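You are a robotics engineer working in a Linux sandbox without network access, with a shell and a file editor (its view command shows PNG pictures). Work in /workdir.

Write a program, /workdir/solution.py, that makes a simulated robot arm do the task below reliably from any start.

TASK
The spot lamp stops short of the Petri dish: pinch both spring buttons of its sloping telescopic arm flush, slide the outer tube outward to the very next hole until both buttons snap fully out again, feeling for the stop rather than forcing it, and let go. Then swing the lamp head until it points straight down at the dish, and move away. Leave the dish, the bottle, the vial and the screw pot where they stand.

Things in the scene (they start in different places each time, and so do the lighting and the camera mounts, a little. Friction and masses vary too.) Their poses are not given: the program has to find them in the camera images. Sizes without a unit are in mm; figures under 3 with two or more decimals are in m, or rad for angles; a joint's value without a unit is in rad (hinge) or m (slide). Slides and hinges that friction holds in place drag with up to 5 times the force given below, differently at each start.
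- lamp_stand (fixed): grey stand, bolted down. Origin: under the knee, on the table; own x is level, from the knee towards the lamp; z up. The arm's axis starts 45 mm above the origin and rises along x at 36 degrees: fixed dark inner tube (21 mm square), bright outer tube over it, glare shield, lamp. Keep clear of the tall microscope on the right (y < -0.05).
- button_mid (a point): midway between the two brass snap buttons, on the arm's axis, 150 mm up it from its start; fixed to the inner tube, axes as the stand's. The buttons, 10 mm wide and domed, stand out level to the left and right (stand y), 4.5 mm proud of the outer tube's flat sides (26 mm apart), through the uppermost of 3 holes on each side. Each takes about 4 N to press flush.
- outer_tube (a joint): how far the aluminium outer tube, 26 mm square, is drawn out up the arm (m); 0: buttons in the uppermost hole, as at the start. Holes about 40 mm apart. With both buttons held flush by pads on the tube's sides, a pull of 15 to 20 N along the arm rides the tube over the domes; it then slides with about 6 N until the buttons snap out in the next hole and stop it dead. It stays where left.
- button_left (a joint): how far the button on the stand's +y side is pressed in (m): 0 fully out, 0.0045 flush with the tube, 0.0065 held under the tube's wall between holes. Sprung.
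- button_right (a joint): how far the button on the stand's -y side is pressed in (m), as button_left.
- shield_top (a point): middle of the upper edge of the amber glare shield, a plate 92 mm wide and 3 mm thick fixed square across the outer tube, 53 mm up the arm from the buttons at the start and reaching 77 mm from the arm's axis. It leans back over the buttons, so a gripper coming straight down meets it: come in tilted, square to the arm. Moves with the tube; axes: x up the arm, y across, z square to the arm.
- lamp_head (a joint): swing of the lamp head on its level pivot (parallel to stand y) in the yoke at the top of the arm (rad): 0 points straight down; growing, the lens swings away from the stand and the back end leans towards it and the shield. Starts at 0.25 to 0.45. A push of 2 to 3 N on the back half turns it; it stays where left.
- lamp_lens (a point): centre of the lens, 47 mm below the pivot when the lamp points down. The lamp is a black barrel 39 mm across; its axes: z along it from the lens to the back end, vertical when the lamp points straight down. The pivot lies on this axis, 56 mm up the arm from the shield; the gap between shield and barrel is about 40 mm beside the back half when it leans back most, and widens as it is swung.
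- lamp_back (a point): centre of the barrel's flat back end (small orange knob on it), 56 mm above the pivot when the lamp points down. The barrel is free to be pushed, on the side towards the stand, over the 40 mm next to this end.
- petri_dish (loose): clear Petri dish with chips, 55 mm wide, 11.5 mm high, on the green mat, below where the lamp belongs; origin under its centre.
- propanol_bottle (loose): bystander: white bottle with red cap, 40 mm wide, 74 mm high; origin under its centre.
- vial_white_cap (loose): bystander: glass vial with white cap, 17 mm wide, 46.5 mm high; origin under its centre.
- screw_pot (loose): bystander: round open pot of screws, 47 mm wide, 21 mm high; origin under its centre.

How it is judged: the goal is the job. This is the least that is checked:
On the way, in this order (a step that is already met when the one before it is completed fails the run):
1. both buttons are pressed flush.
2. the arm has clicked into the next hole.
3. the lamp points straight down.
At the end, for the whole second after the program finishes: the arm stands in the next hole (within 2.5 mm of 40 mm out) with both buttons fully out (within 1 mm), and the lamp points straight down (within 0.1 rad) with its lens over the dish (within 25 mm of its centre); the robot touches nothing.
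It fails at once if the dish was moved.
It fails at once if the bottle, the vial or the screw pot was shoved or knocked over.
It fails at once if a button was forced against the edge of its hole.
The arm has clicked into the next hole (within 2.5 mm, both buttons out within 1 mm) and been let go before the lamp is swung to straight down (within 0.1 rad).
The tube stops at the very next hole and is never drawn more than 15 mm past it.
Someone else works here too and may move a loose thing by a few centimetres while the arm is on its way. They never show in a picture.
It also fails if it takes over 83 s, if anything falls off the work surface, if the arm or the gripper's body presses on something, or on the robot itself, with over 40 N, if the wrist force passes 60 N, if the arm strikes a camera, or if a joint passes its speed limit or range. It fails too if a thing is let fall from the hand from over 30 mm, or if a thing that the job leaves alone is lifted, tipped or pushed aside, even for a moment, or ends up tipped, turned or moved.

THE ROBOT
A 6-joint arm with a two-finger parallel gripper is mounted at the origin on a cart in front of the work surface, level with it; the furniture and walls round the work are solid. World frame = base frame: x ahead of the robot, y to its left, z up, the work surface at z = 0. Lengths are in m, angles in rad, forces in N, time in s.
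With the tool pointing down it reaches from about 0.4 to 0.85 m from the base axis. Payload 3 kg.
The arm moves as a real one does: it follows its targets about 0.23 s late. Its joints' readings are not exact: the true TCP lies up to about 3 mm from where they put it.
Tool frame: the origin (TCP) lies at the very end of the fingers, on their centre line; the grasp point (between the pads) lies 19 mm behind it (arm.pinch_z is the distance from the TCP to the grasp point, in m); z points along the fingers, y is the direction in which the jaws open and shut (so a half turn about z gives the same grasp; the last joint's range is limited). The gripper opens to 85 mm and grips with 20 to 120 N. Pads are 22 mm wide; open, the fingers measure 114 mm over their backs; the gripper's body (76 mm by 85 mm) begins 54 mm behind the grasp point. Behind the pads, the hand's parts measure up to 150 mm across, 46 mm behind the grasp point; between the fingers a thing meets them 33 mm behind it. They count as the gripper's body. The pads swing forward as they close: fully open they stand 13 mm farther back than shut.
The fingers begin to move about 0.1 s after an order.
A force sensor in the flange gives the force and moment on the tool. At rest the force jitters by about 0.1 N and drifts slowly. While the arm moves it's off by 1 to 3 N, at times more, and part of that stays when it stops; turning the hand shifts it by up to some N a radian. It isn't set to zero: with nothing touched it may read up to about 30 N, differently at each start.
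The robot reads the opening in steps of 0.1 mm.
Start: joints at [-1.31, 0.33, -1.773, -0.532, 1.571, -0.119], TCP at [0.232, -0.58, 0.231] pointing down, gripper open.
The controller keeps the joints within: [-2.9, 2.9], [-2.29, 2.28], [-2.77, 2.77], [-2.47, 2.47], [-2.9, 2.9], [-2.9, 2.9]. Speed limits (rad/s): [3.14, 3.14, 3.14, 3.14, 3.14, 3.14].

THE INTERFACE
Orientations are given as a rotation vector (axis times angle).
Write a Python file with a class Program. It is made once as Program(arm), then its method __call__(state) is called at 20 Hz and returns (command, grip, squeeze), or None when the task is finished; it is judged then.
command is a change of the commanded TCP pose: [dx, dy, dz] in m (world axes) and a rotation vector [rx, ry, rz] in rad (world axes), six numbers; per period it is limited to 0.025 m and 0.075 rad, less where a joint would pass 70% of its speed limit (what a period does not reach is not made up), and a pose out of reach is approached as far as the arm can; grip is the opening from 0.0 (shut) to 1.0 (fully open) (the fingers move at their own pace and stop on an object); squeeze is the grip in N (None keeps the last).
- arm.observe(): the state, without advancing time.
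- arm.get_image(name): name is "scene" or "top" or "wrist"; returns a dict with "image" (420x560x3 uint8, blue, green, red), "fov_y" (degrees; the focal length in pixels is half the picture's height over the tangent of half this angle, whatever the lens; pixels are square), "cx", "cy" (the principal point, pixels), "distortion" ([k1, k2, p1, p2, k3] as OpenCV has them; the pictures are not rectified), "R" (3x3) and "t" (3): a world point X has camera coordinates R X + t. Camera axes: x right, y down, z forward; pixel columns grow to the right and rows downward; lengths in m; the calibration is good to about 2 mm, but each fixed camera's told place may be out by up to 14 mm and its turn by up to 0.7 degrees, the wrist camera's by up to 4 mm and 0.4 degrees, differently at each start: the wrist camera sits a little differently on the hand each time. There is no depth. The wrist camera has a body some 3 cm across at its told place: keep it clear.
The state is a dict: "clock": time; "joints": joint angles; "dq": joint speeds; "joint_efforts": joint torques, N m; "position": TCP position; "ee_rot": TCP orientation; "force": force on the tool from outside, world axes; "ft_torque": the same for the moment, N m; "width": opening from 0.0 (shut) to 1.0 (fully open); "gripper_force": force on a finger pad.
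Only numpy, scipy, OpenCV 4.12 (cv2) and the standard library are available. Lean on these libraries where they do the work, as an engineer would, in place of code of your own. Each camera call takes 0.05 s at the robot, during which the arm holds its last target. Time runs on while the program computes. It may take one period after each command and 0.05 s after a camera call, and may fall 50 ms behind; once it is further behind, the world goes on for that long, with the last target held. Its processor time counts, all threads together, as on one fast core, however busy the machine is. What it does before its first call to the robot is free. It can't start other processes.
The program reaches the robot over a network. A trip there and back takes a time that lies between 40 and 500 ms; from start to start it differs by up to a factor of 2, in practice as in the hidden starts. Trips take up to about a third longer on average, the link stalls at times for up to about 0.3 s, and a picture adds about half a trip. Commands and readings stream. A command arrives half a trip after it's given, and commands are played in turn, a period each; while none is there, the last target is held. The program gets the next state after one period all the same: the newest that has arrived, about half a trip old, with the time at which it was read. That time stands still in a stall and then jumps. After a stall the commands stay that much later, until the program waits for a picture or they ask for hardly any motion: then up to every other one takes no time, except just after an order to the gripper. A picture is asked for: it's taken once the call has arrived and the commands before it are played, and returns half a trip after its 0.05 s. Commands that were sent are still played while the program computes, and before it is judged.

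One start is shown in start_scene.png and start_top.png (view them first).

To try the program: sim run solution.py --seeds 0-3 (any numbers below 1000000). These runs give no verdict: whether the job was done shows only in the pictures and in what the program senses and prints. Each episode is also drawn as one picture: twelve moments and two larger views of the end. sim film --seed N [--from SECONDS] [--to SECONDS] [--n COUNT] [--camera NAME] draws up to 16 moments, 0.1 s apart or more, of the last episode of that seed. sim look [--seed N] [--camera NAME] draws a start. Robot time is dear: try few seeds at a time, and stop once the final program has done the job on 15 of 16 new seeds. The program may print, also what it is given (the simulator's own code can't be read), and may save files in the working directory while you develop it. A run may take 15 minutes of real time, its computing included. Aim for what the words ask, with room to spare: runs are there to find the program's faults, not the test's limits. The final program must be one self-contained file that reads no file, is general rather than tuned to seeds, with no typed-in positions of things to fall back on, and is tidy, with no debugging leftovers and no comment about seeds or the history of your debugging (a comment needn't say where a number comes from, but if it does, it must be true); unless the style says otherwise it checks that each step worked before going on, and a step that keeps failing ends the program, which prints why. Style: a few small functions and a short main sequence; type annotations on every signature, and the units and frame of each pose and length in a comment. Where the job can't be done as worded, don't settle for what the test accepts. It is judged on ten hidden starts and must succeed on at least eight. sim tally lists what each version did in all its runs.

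View /workdir/start_scene.png

View /workdir/start_top.png

```bash
cd /workdir; ls -la; sim --help; sim run --help; sim look --help; sim film --help; nproc; python3 -V
```

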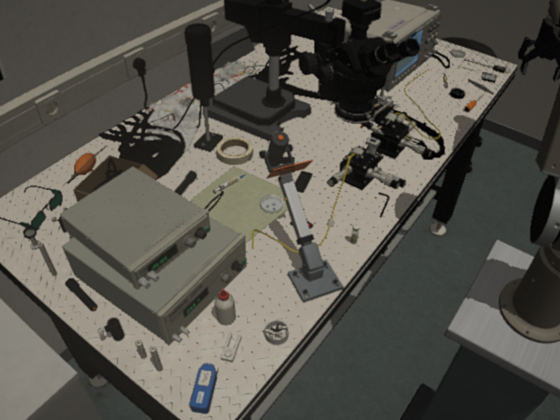

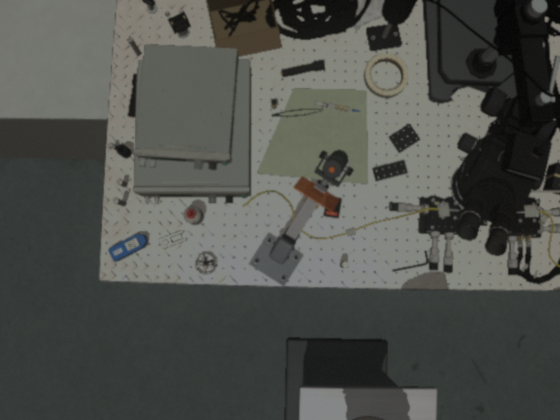

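```text
total 628
drwxr-xr-x  3 agent agent   4096 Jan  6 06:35 .
drwxr-xr-x 23 root  root    4096 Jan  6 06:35 ..
drwxr-xr-x  2 agent agent   4096 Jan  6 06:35 pics
-rw-r--r--  1 agent agent 346405 Jan  1  1970 start_scene.png
-rw-r--r--  1 agent agent 281742 Jan  1  1970 start_top.png
usage: sim [-h] {run,look,film,tally} ...

positional arguments:
  {run,look,film,tally}

options:
  -h, --help            show this help message and exit
usage: sim run [-h] [--seeds SEEDS] [--film] program

positional arguments:
  program

options:
  -h, --help     show this help message and exit
  --seeds SEEDS
  --film
usage: sim look [-h] [--seed SEED] [--camera CAMERA]

options:
  -h, --help       show this help message and exit
  --seed SEED
  --camera CAMERA
usage: sim film [-h] [--seed SEED] [--from START] [--to STOP] [--n N]
                [--camera CAMERA]

options:
  -h, --help       show this help message and exit
  --seed SEED
  --from START
  --to STOP
  --n N
  --camera CAMERA
4
Python 3.13.15
```

```bash
cd /workdir; for s in 0 1 2 3; do for c in scene top wrist; do sim look --seed $s --camera $c; done; done; ls pics; sim tally
```

```text
picture: /workdir/pics/look_1.png
picture: /workdir/pics/look_2.png
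picture: /workdir/pics/look_3.png
picture: /workdir/pics/look_4.png
picture: /workdir/pics/look_5.png
picture: /workdir/pics/look_6.png
picture: /workdir/pics/look_7.png
picture: /workdir/pics/look_8.png
picture: /workdir/pics/look_9.png
picture: /workdir/pics/look_10.png
picture: /workdir/pics/look_11.png
picture: /workdir/pics/look_12.png
look_1.png
look_10.png
look_11.png
look_12.png
look_2.png
look_3.png
look_4.png
look_5.png
look_6.png
look_7.png
look_8.png
look_9.png
no runs yet
```

```bash
cd /workdir; python3 -c "
import cv2,numpy as np
im=[cv2.imread(f'pics/look_{i}.png') for i in range(1,13)]
print([i.shape for i in im])
cv2.imwrite('m.png',np.vstack([np.hstack(im[3*k:3*k+3]) for k in range(4)]))
"
```

View /workdir/m.png

```text
[(420, 560, 3), (420, 560, 3), (420, 560, 3), (420, 560, 3), (420, 560, 3), (420, 560, 3), (420, 560, 3), (420, 560, 3), (420, 560, 3), (420, 560, 3), (420, 560, 3), (420, 560, 3)]
```

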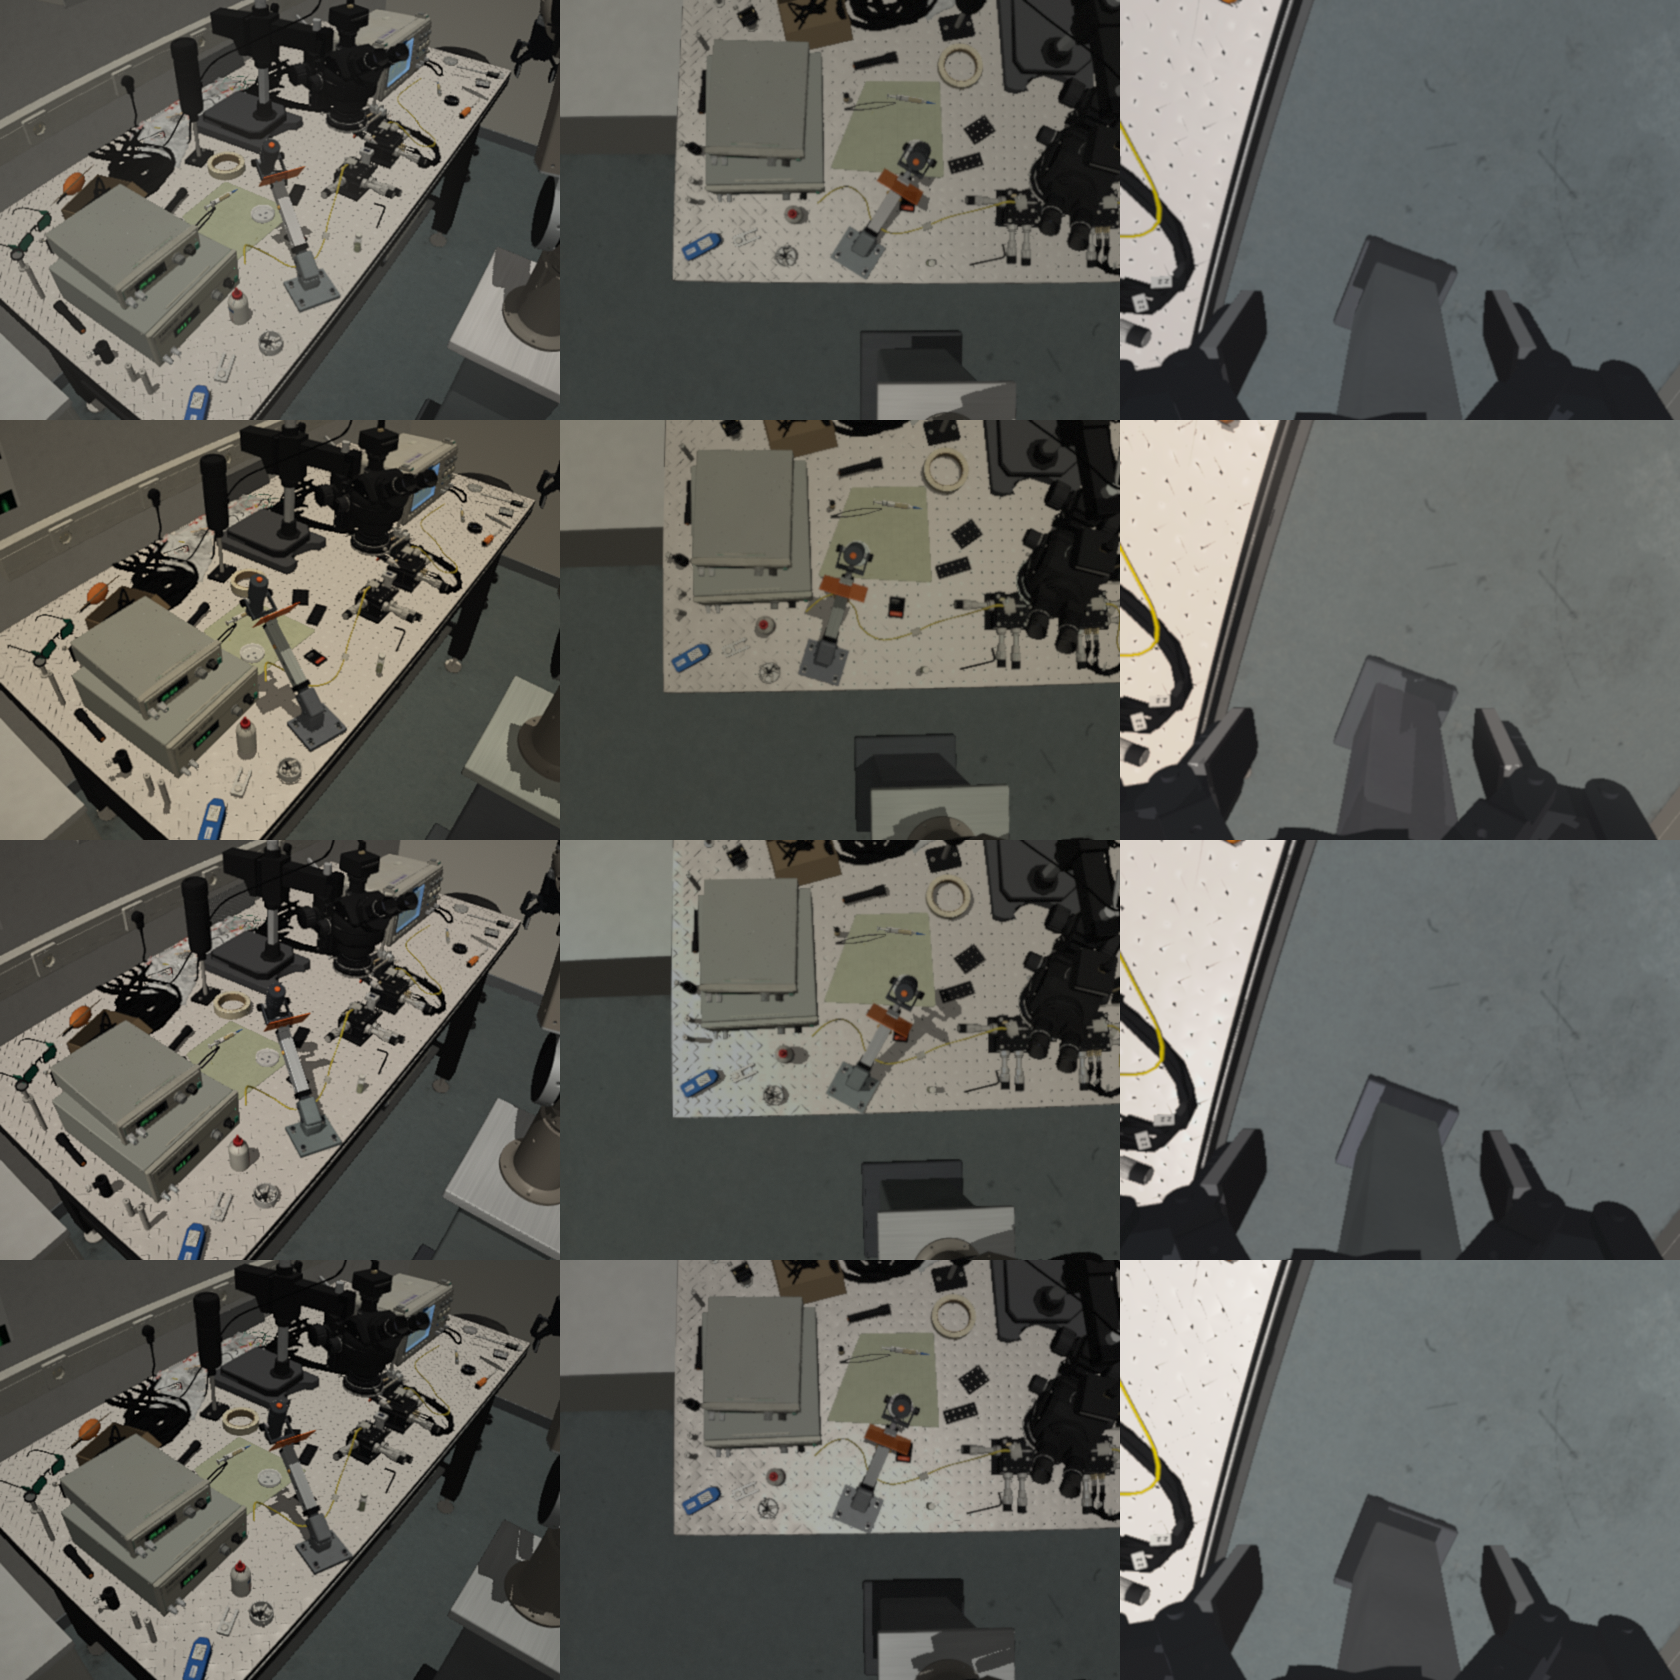

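```bash
cd /workdir; mkdir -p d; cat > probe.py <<'E'
import pickle, numpy as np, time, os
class Program:
    def __init__(s, arm):
        s.arm=arm
        print([a for a in dir(arm) if not a.startswith('_')], arm.pinch_z)
    def __call__(s, st):
        print(st)
        o={}
        for c in ('scene','top','wrist'):
            o[c]=s.arm.get_image(c); print(c,{k:v for k,v in o[c].items() if k!='image'}, s.arm.observe()['clock'])
        o['st']=st
        pickle.dump(o,open(f'/workdir/d/p{time.time_ns()}.pkl','wb'))
        return None
E
sim run probe.py --seeds 0-1; ls d pics
```

```text
seed 0: ran (2.44 s)
  peaks (forces smoothed over 0.04 s; joint_speed as a share of its limit): {'wrist_N': 0.02, 'joint_speed': 0.0}
  printed:
    ['PlanningError', 'get_image', 'observe', 'pinch_z'] 0.0187
    {'clock': 0.0, 'joints': array([-1.31002356,  0.33038126, -1.77326864, -0.53166891,  1.57079946,
           -0.11901683]), 'dq': array([ 0.00133327, -0.00067145, -0.00249427, -0.00153984, -0.00220688,
           -0.00013392]), 'joint_efforts': array([ 1.08722795e-02, -4.93160929e+01,  2.29751217e+01, -5.65243840e+00,
            4.65788283e-04,  5.19972349e-03]), 'position': array([ 0.2316239 , -0.58024206,  0.23073665]), 'ee_rot': array([-2.60017368e+00,  1.76176265e+00,  1.40213382e-03]), 'force': array([  4.31043309,   7.65366522, -12.77963766]), 'ft_torque': array([ 0.24932396, -0.02387696,  0.07124911]), 'gripper_force': 0.0, 'width': 0.9998126463700234}
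    scene {'fov_y': 46.00888034103101, 'cx': 276.2954224738747, 'cy': 219.40526961577996, 'distortion': array([-0.15620917,  0.        ,  0.        ,  0.        ,  0.        ]), 'R': array([[-0.8184452 , -0.57425917, -0.01933527],
           [-0.3815009 ,  0.56826976, -0.72905867],
           [ 0.42965628, -0.58931814, -0.68417805]]), 't': array([0.54918548, 0.20329288, 0.99326287])} 0.2583
    top {'fov_y': 35.93082374826292, 'cx': 285.7565249268978, 'cy': 196.88665601747277, 'distortion': array([-0.17466075,  0.        ,  0.        ,  0.        ,  0.        ]), 'R': array([[-3.01006480e-03, -9.99994976e-01,  9.93830281e-04],
           [-9.96879666e-01,  2.92229162e-03, -7.88821381e-02],
           [ 7.88788376e-02, -1.22816955e-03, -9.96883454e-01]]), 't': array([0.23640563, 0.57779283, 1.43608351])} 0.6083
    wrist {'fov_y': 57.58032758879922, 'cx': 276.1458589451025, 'cy': 211.16752793735307, 'distortion': array([-0.09149028,  0.        ,  0.        ,  0.        ,  0.        ]), 'R': array([[-9.28622961e-01, -3.71024628e-01, -3.47799199e-04],
           [-3.52292529e-01,  8.81444261e-01,  3.14556813e-01],
           [-1.16401759e-01,  2.92227206e-01, -9.49238585e-01]]), 't': array([-0.01134121,  0.55230566,  0.57618464])} 1.0167
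seed 1: ran (2.29 s)
  peaks (forces smoothed over 0.04 s; joint_speed as a share of its limit): {'wrist_N': 0.02, 'joint_speed': 0.0}
  printed:
    ['PlanningError', 'get_image', 'observe', 'pinch_z'] 0.0187
    {'clock': 0.0, 'joints': array([-1.3100157 ,  0.33038846, -1.77327959, -0.53167673,  1.57080168,
           -0.11899605]), 'dq': array([-0.00051732,  0.00063309, -0.00209957, -0.00053745,  0.00294274,
            0.00220111]), 'joint_efforts': array([ 1.37410595e-02, -4.93334404e+01,  2.29816692e+01, -5.65047377e+00,
            1.50844523e-02,  1.22274497e-02]), 'position': array([ 0.23162823, -0.58023742,  0.23072849]), 'ee_rot': array([-2.60015532e+00,  1.76177471e+00,  1.41212178e-03]), 'force': array([ 0.96543152, -7.74634763, -3.30754075]), 'ft_torque': array([0.02934541, 0.00923975, 0.00953171]), 'gripper_force': 0.0, 'width': 0.9998126463700234}
    scene {'fov_y': 46.00888034103101, 'cx': 276.2954224738747, 'cy': 219.40526961577996, 'distortion': array([-0.15620917,  0.        ,  0.        ,  0.        ,  0.        ]), 'R': array([[-0.78325681, -0.62165384, -0.0074342 ],
           [-0.41962849,  0.5374611 , -0.73146941],
           [ 0.45871637, -0.56980879, -0.68183373]]), 't': array([0.60111483, 0.22677729, 0.9724625 ])} 0.2333
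    top {'fov_y': 35.93082374826292, 'cx': 285.7565249268978, 'cy': 196.88665601747277, 'distortion': array([-0.17466075,  0.        ,  0.        ,  0.        ,  0.        ]), 'R': array([[-1.90025498e-02, -9.99819410e-01,  2.23014102e-04],
           [-9.98303384e-01,  1.89614565e-02, -5.50528523e-02],
           [ 5.50386816e-02, -1.26878030e-03, -9.98483417e-01]]), 't': array([0.2370547 , 0.5289131 , 1.43923217])} 0.5417
    wrist {'fov_y': 57.58032758879922, 'cx': 276.1458589451025, 'cy': 211.16752793735307, 'distortion': array([-0.09149028,  0.        ,  0.        ,  0.        ,  0.        ]), 'R': array([[-9.28622936e-01, -3.71024691e-01, -3.47720494e-04],
           [-3.52292562e-01,  8.81444239e-01,  3.14556839e-01],
           [-1.16401858e-01,  2.92227195e-01, -9.49238576e-01]]), 't': array([-0.01134092,  0.55230666,  0.57618066])} 0.9
2 run
d:
p1799217359988944524.pkl
p1799217360090486746.pkl

pics:
look_1.png
look_10.png
look_11.png
look_12.png
look_2.png
look_3.png
look_4.png
look_5.png
look_6.png
look_7.png
look_8.png
look_9.png
```

```bash
cd /workdir; cat > a.py <<'E'
import pickle,glob,numpy as np,cv2
from scipy.spatial.transform import Rotation as Ro
np.set_printoptions(precision=4,suppress=True)
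ims=[]
for f in sorted(glob.glob('d/p*.pkl')):
    o=pickle.load(open(f,'rb')); st=o['st']
    Rt=Ro.from_rotvec(st['ee_rot']).as_matrix(); print(Rt)
    for c in ('scene','top','wrist'):
        print(c,-o[c]['R'].T@o[c]['t'])
    w=o['wrist']; C=-w['R'].T@w['t']
    print('cam in tool',Rt.T@(C-st['position'])); print(Rt.T@w['R'].T)
    ims.append(np.hstack([cv2.resize(o['scene']['image'][120:340,200:380],None,fx=4,fy=4,interpolation=cv2.INTER_CUBIC),cv2.resize(o['top']['image'][90:310,220:400],None,fx=4,fy=4,interpolation=cv2.INTER_CUBIC)]))
cv2.imwrite('m.png',np.vstack(ims))
E
python3 a.py
```

View /workdir/m.png

```text
[[ 0.3707 -0.9287 -0.0003]
 [-0.9287 -0.3707  0.0012]
 [-0.0012 -0.0001 -1.    ]]
scene [0.1199 0.8059 0.8334]
top [0.4533 0.2288 1.4661]
wrist [ 0.2511 -0.6594  0.3732]
cam in tool [ 0.0806  0.0112 -0.1426]
[[ 0.0003 -0.9496 -0.3134]
 [ 1.      0.0004 -0.0001]
 [ 0.0002 -0.3134  0.9496]]
[[ 0.3707 -0.9287 -0.0003]
 [-0.9287 -0.3707  0.0011]
 [-0.0012 -0.0001 -1.    ]]
scene [0.1003 0.7852 0.8384]
top [0.4634 0.2365 1.477 ]
wrist [ 0.2511 -0.6594  0.3732]
cam in tool [ 0.0806  0.0112 -0.1426]
[[ 0.0003 -0.9496 -0.3134]
 [ 1.      0.0004 -0.0001]
 [ 0.0002 -0.3134  0.9496]]
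```

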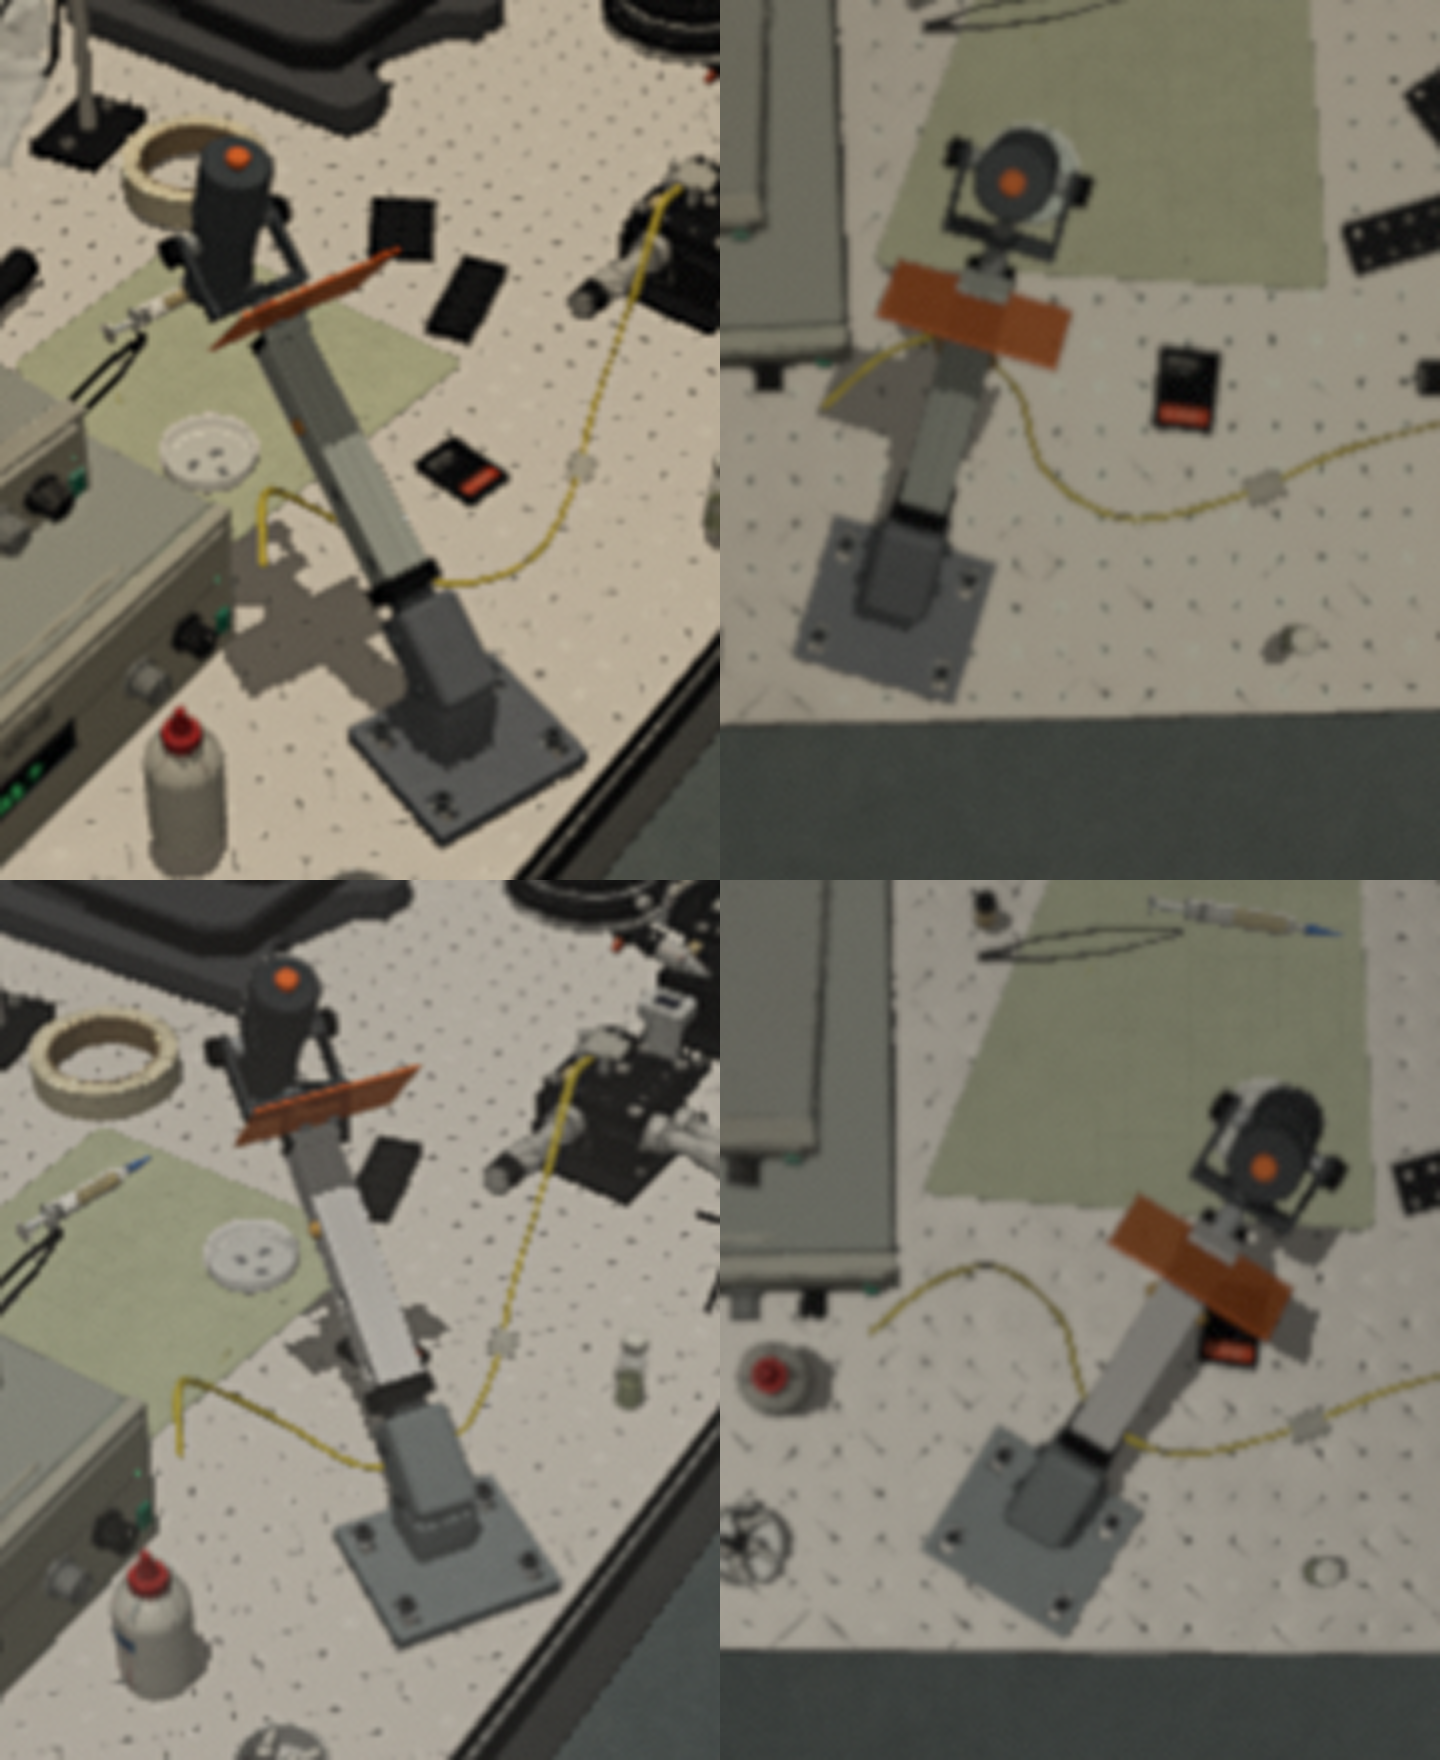

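```bash
cd /workdir; cat > a.py <<'E'
import pickle,glob,numpy as np,cv2
o=pickle.load(open(sorted(glob.glob('d/p*.pkl'))[0],'rb'))
g=lambda i:(255*(i/255.)**0.5).astype('u1')
cv2.imwrite('m.png',np.hstack([cv2.resize(g(o['scene']['image'][0:280,280:560]),None,fx=3,fy=3,interpolation=cv2.INTER_CUBIC),cv2.resize(g(o['top']['image'][0:280,280:560]),None,fx=3,fy=3,interpolation=cv2.INTER_CUBIC)]))
E
python3 a.py
```

View /workdir/m.png

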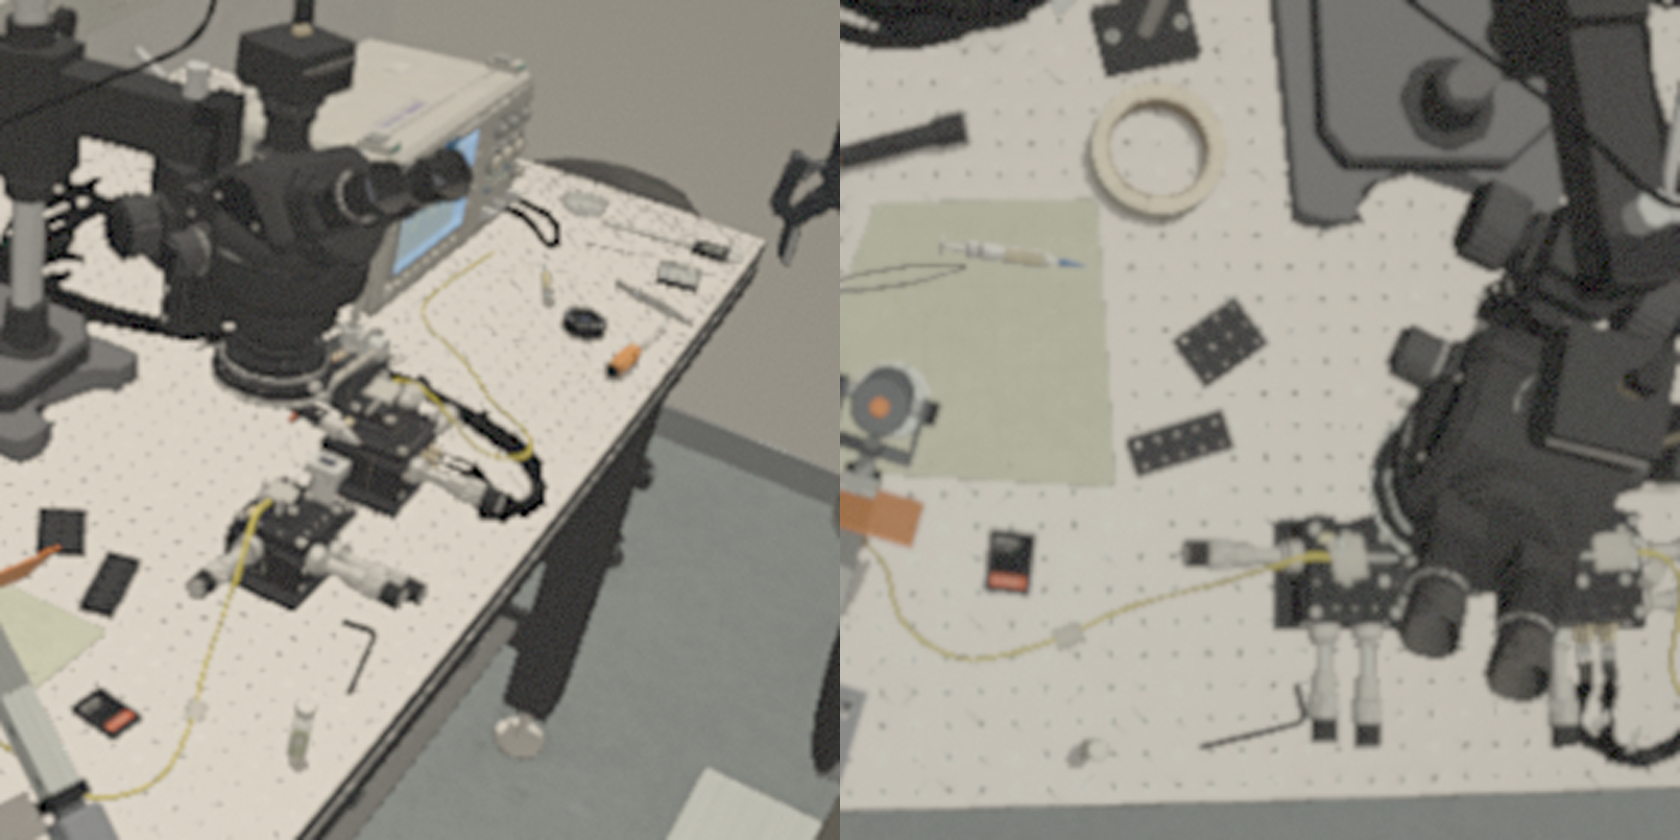

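```bash
cd /workdir; cat > u.py <<'E'
import pickle,glob,numpy as np,cv2
from scipy.spatial.transform import Rotation as Ro
np.set_printoptions(precision=4,suppress=True,linewidth=150)
def K(c):
    f=210/np.tan(np.radians(c['fov_y'])/2); return np.array([[f,0,c['cx']],[0,f,c['cy']],[0,0,1]])
def ray(c,p):
    n=cv2.undistortPoints(np.array([[p]],float),K(c),c['distortion'])[0,0]
    d=c['R'].T@np.r_[n,1]; return -c['R'].T@c['t'],d/np.linalg.norm(d)
def tri(*cp):
    A=0;b=0
    rs=[ray(c,p) for c,p in cp]
    for o,d in rs:
        M=np.eye(3)-np.outer(d,d);A=A+M;b=b+M@o
    X=np.linalg.solve(A,b); return X,[round(float(np.linalg.norm(np.cross(X-o,d))),4) for o,d in rs]
def proj(c,X):
    return cv2.projectPoints(np.array(X,float).reshape(-1,3),cv2.Rodrigues(c['R'])[0],c['t'],K(c),c['distortion'])[0][:,0]
E
cat > a.py <<'E'
from u import *
fs=sorted(glob.glob('d/p*.pkl'))
o=pickle.load(open(fs[0],'rb'))
for n,a,b in [('eyeL',(392,188),(1432,630)),('eyeR',(452,175),(1518,672)),('cam',(302,30),(1632,385))]:
    print(n,tri((o['scene'],(280+a[0]/3,a[1]/3)),(o['top'],(280+(b[0]-840)/3,b[1]/3))))
for k,L in enumerate([[('knob',(237,156),(1013,182)),('shL',(228,330),(878,315)),('shR',(401,247),(1057,370)),('base',(443,840),(794,655)),('base',(587,757),(955,703))],
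 [('knob',(286,980),(1264,1167)),('shL',(250,1110),(1110,1242)),('shR',(419,1067),(1270,1341)),('base',(402,1640),(923,1548)),('base',(561,1582),(1068,1636))]]):
  o=pickle.load(open(fs[k],'rb'))
  for n,a,b in L:
    print(n,tri((o['scene'],(200+a[0]/4-.4,120+(a[1]-880*k)/4-.4)),(o['top'],(220+(b[0]-720)/4-.4,90+(b[1]-880*k)/4-.4))))
E
python3 a.py
```

```text
eyeL (array([ 0.4858, -0.0921,  0.3989]), [0.0019, 0.0019])
eyeR (array([ 0.4621, -0.1409,  0.399 ]), [0.0029, 0.0029])
cam (array([ 0.6164, -0.1943,  0.4505]), [0.0035, 0.0035])
knob (array([0.6369, 0.213 , 0.2633]), [0.002, 0.002])
shL (array([0.5822, 0.2809, 0.226 ]), [0.0057, 0.0057])
shR (array([0.5506, 0.1935, 0.2365]), [0.0023, 0.0023])
base (array([0.4118, 0.3366, 0.0288]), [0.0031, 0.0031])
base (array([0.3844, 0.2482, 0.0243]), [0.004, 0.004])
knob (array([0.622 , 0.0956, 0.2441]), [0.0086, 0.0086])
shL (array([0.59  , 0.1697, 0.2197]), [0.0068, 0.0068])
shR (array([0.5403, 0.0915, 0.2183]), [0.0079, 0.0079])
base (array([0.4361, 0.2651, 0.0001]), [0.0095, 0.0095])
base (array([ 0.3864,  0.1837, -0.002 ]), [0.0085, 0.0085])
```

```bash
cd /workdir; cat > base.py <<'E'
from collections.abc import Generator
import cv2
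import numpy as np
from scipy.spatial.transform import Rotation
PERIOD=0.05
SLOPE=np.radians(36)
def intrinsics(v):
    f=v['image'].shape[0]/2/np.tan(np.radians(v['fov_y'])/2)
    return np.array([[f,0,v['cx']],[0,f,v['cy']],[0,0,1.]])
def at_height(v,px,z):
    n=cv2.undistortPoints(np.asarray(px,float).reshape(-1,1,2),intrinsics(v),v['distortion'])[:,0]
    d=np.c_[n,np.ones(len(n))]@v['R']; o=-v['R'].T@v['t']
    return o+d*((z-o[2])/d[:,2:])
def blobs(v):
    hsv=cv2.cvtColor(v['image'],cv2.COLOR_BGR2HSV)
    m=cv2.inRange(hsv,(6,140,45),(18,255,255))
    n,l=cv2.connectedComponents(m)
    return [np.argwhere(l==i)[:,::-1] for i in range(1,n)]
def coarse(v):
    bs=[b for b in blobs(v) if len(b)>8]
    best=None
    for b in bs:
        P=at_height(v,b,0.195)[:,:2]
        c,wh,ang=cv2.minAreaRect((P*1000).astype('f4')); c=np.array(c)/1000
        if not(75<max(wh)<110 and 15<min(wh)<55): continue
        for k in bs:
            if k is b or len(k)>80: continue
            d=at_height(v,k.mean(0),0.254)[0,:2]-c
            if 0.035<np.linalg.norm(d)<0.09:
                a=np.radians(ang+(90 if wh[0]>wh[1] else 0)); u=np.array([np.cos(a),np.sin(a)])
                if u@d<0:u=-u
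                best=(c,np.arctan2(u[1],u[0]),np.arctan2(d[1],d[0]),wh,np.linalg.norm(d)); print(best)
    c,yaw=best[:2]
    return c-0.137*np.array([np.cos(yaw),np.sin(yaw)]),yaw
def armframe(xy,yaw):
    R=Rotation.from_euler('ZY',[yaw,-SLOPE])
    return np.r_[xy,0.045]+R.apply([0.15,0,0]),R
FLIP=Rotation.from_euler('x',np.pi)
class Rig:
    def __init__(s,arm):
        s.arm=arm; s.st=arm.observe(); s.p=s.st['position'].copy(); s.R=Rotation.from_rotvec(s.st['ee_rot']); s.grip=1.;s.sq=20.;s.log=[];s.tag=''
    def step(s,p=None,R=None):
        p=s.p if p is None else p; R=s.R if R is None else R
        c=np.r_[p-s.p,(R*s.R.inv()).as_rotvec()]; s.p=p;s.R=R
        s.log.append(dict(s.st,cp=p.copy(),cR=R.as_rotvec(),tag=s.tag,grip=s.grip))
        yield c,s.grip,s.sq
    def move(s,p,R,v=0.25,w=0.9):
        p0,R0=s.p,s.R; rv=(R*R0.inv()).as_rotvec()
        n=int(max(4,1.57*max(np.linalg.norm(p-p0)/v,np.linalg.norm(rv)/w)/PERIOD))
        for i in range(1,n+1):
            u=(1-np.cos(np.pi*i/n))/2
            yield from s.step(p0+u*(p-p0),Rotation.from_rotvec(u*rv)*R0)
    def wait(s,t):
        for _ in range(round(t/PERIOD)): yield from s.step()
    def settle(s):
        for i in range(40):
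            yield from s.step()
            if np.linalg.norm(s.st['position']-s.p)<0.0005 and np.abs(s.st['dq']).max()<0.01: break
        print('settle',i,s.st['clock'],(s.st['position']-s.p).round(4),s.st['joints'].round(2),s.st['force'].round(1))
E
cat > a.py <<'E'
from u import *
from base import *
for f in sorted(glob.glob('d/p*.pkl')):
    print(coarse(pickle.load(open(f,'rb'))['top']))
E
python3 a.py
(cat base.py; cat <<'E'
import pickle,time
class Program:
    def __init__(s,arm):
        s.r=Rig(arm); s.g=s.run()
    def __call__(s,st):
        s.r.st=st
        return next(s.g,None)
    def run(s):
        r=s.r; o={}
        o['top']=r.arm.get_image('top'); o['scene']=r.arm.get_image('scene')
        xy,yaw=coarse(o['top']); B,A=armframe(xy,yaw); o['co']=(xy,yaw)
        for az in (-0.8,0.15):
            R=Rotation.from_euler('z',az if az<0 else yaw)*FLIP
            yield from r.move(np.array([0.42*np.cos(az),0.42*np.sin(az),0.47]),R,0.4)
        yield from r.settle()
        o['w0']=r.arm.get_image('wrist')
        for i,(q,tilt) in enumerate([((0.04,0,0.15),0),((0.0,0,0.11),0),((-0.06,0,0.09),-0.3),((-0.02,0,0.06),0)]):
            yield from r.move(B+A.apply(q),A*Rotation.from_euler('y',tilt)*FLIP)
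            yield from r.settle()
            o[f'w{i+1}']=r.arm.get_image('wrist'); o[f's{i+1}']=r.st
        r.grip=0.
        yield from r.wait(1.5)
        o['w5']=r.arm.get_image('wrist')
        o['log']=r.log
        pickle.dump(o,open(f'/workdir/d/q{time.time_ns()}.pkl','wb'))
E
) > probe.py; sim run probe.py --seeds 0
```

```text
(array([0.5792, 0.2315]), np.float64(-0.31479349717258176), np.float64(-0.3276763861663092), (88.7265625, 31.815000534057617), np.float64(0.06018457954947212))
(array([0.449, 0.274]), np.float64(-0.31479349717258176))
(array([0.5847, 0.1264]), np.float64(-0.5635358722002637), np.float64(-0.5226580401223481), (90.6808090209961, 30.81479263305664), np.float64(0.049466436784377135))
(array([0.5847, 0.1264]), np.float64(2.5780567813895297), np.float64(-2.9634764312821575), (90.6808090209961, 30.81479263305664), np.float64(0.045468774301089865))
(array([0.7005, 0.0532]), np.float64(2.5780567813895297))
seed 0: stopped at 11.17 s: the arm or the gripper's body pressed on something with over 40 N (gripper body/arm wrist3 on boom_microscope_c33) (11.17 s)
  peaks (forces smoothed over 0.04 s; joint_speed as a share of its limit): {'wrist_N': 62.59, 'joint_speed': 0.39}
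  printed:
    (array([0.58465137, 0.12642369]), np.float64(-0.5635358722002637), np.float64(-0.5211620362180175), (90.6808090209961, 30.81479263305664), np.float64(0.04965914895102904))
    (array([0.58465137, 0.12642369]), np.float64(2.5780567813895297), np.float64(-2.9647118138737634), (90.6808090209961, 30.81479263305664), np.float64(0.045514642653664734))
    settle 39 9.125 [-0.078  -0.1756  0.0007] [-0.61 -0.54 -1.75  0.36  1.68  2.9 ] [  7.3  -0.4 -13.1]
seed 0 drawn, picture: /workdir/pics/film_3_0.png
1 run
```

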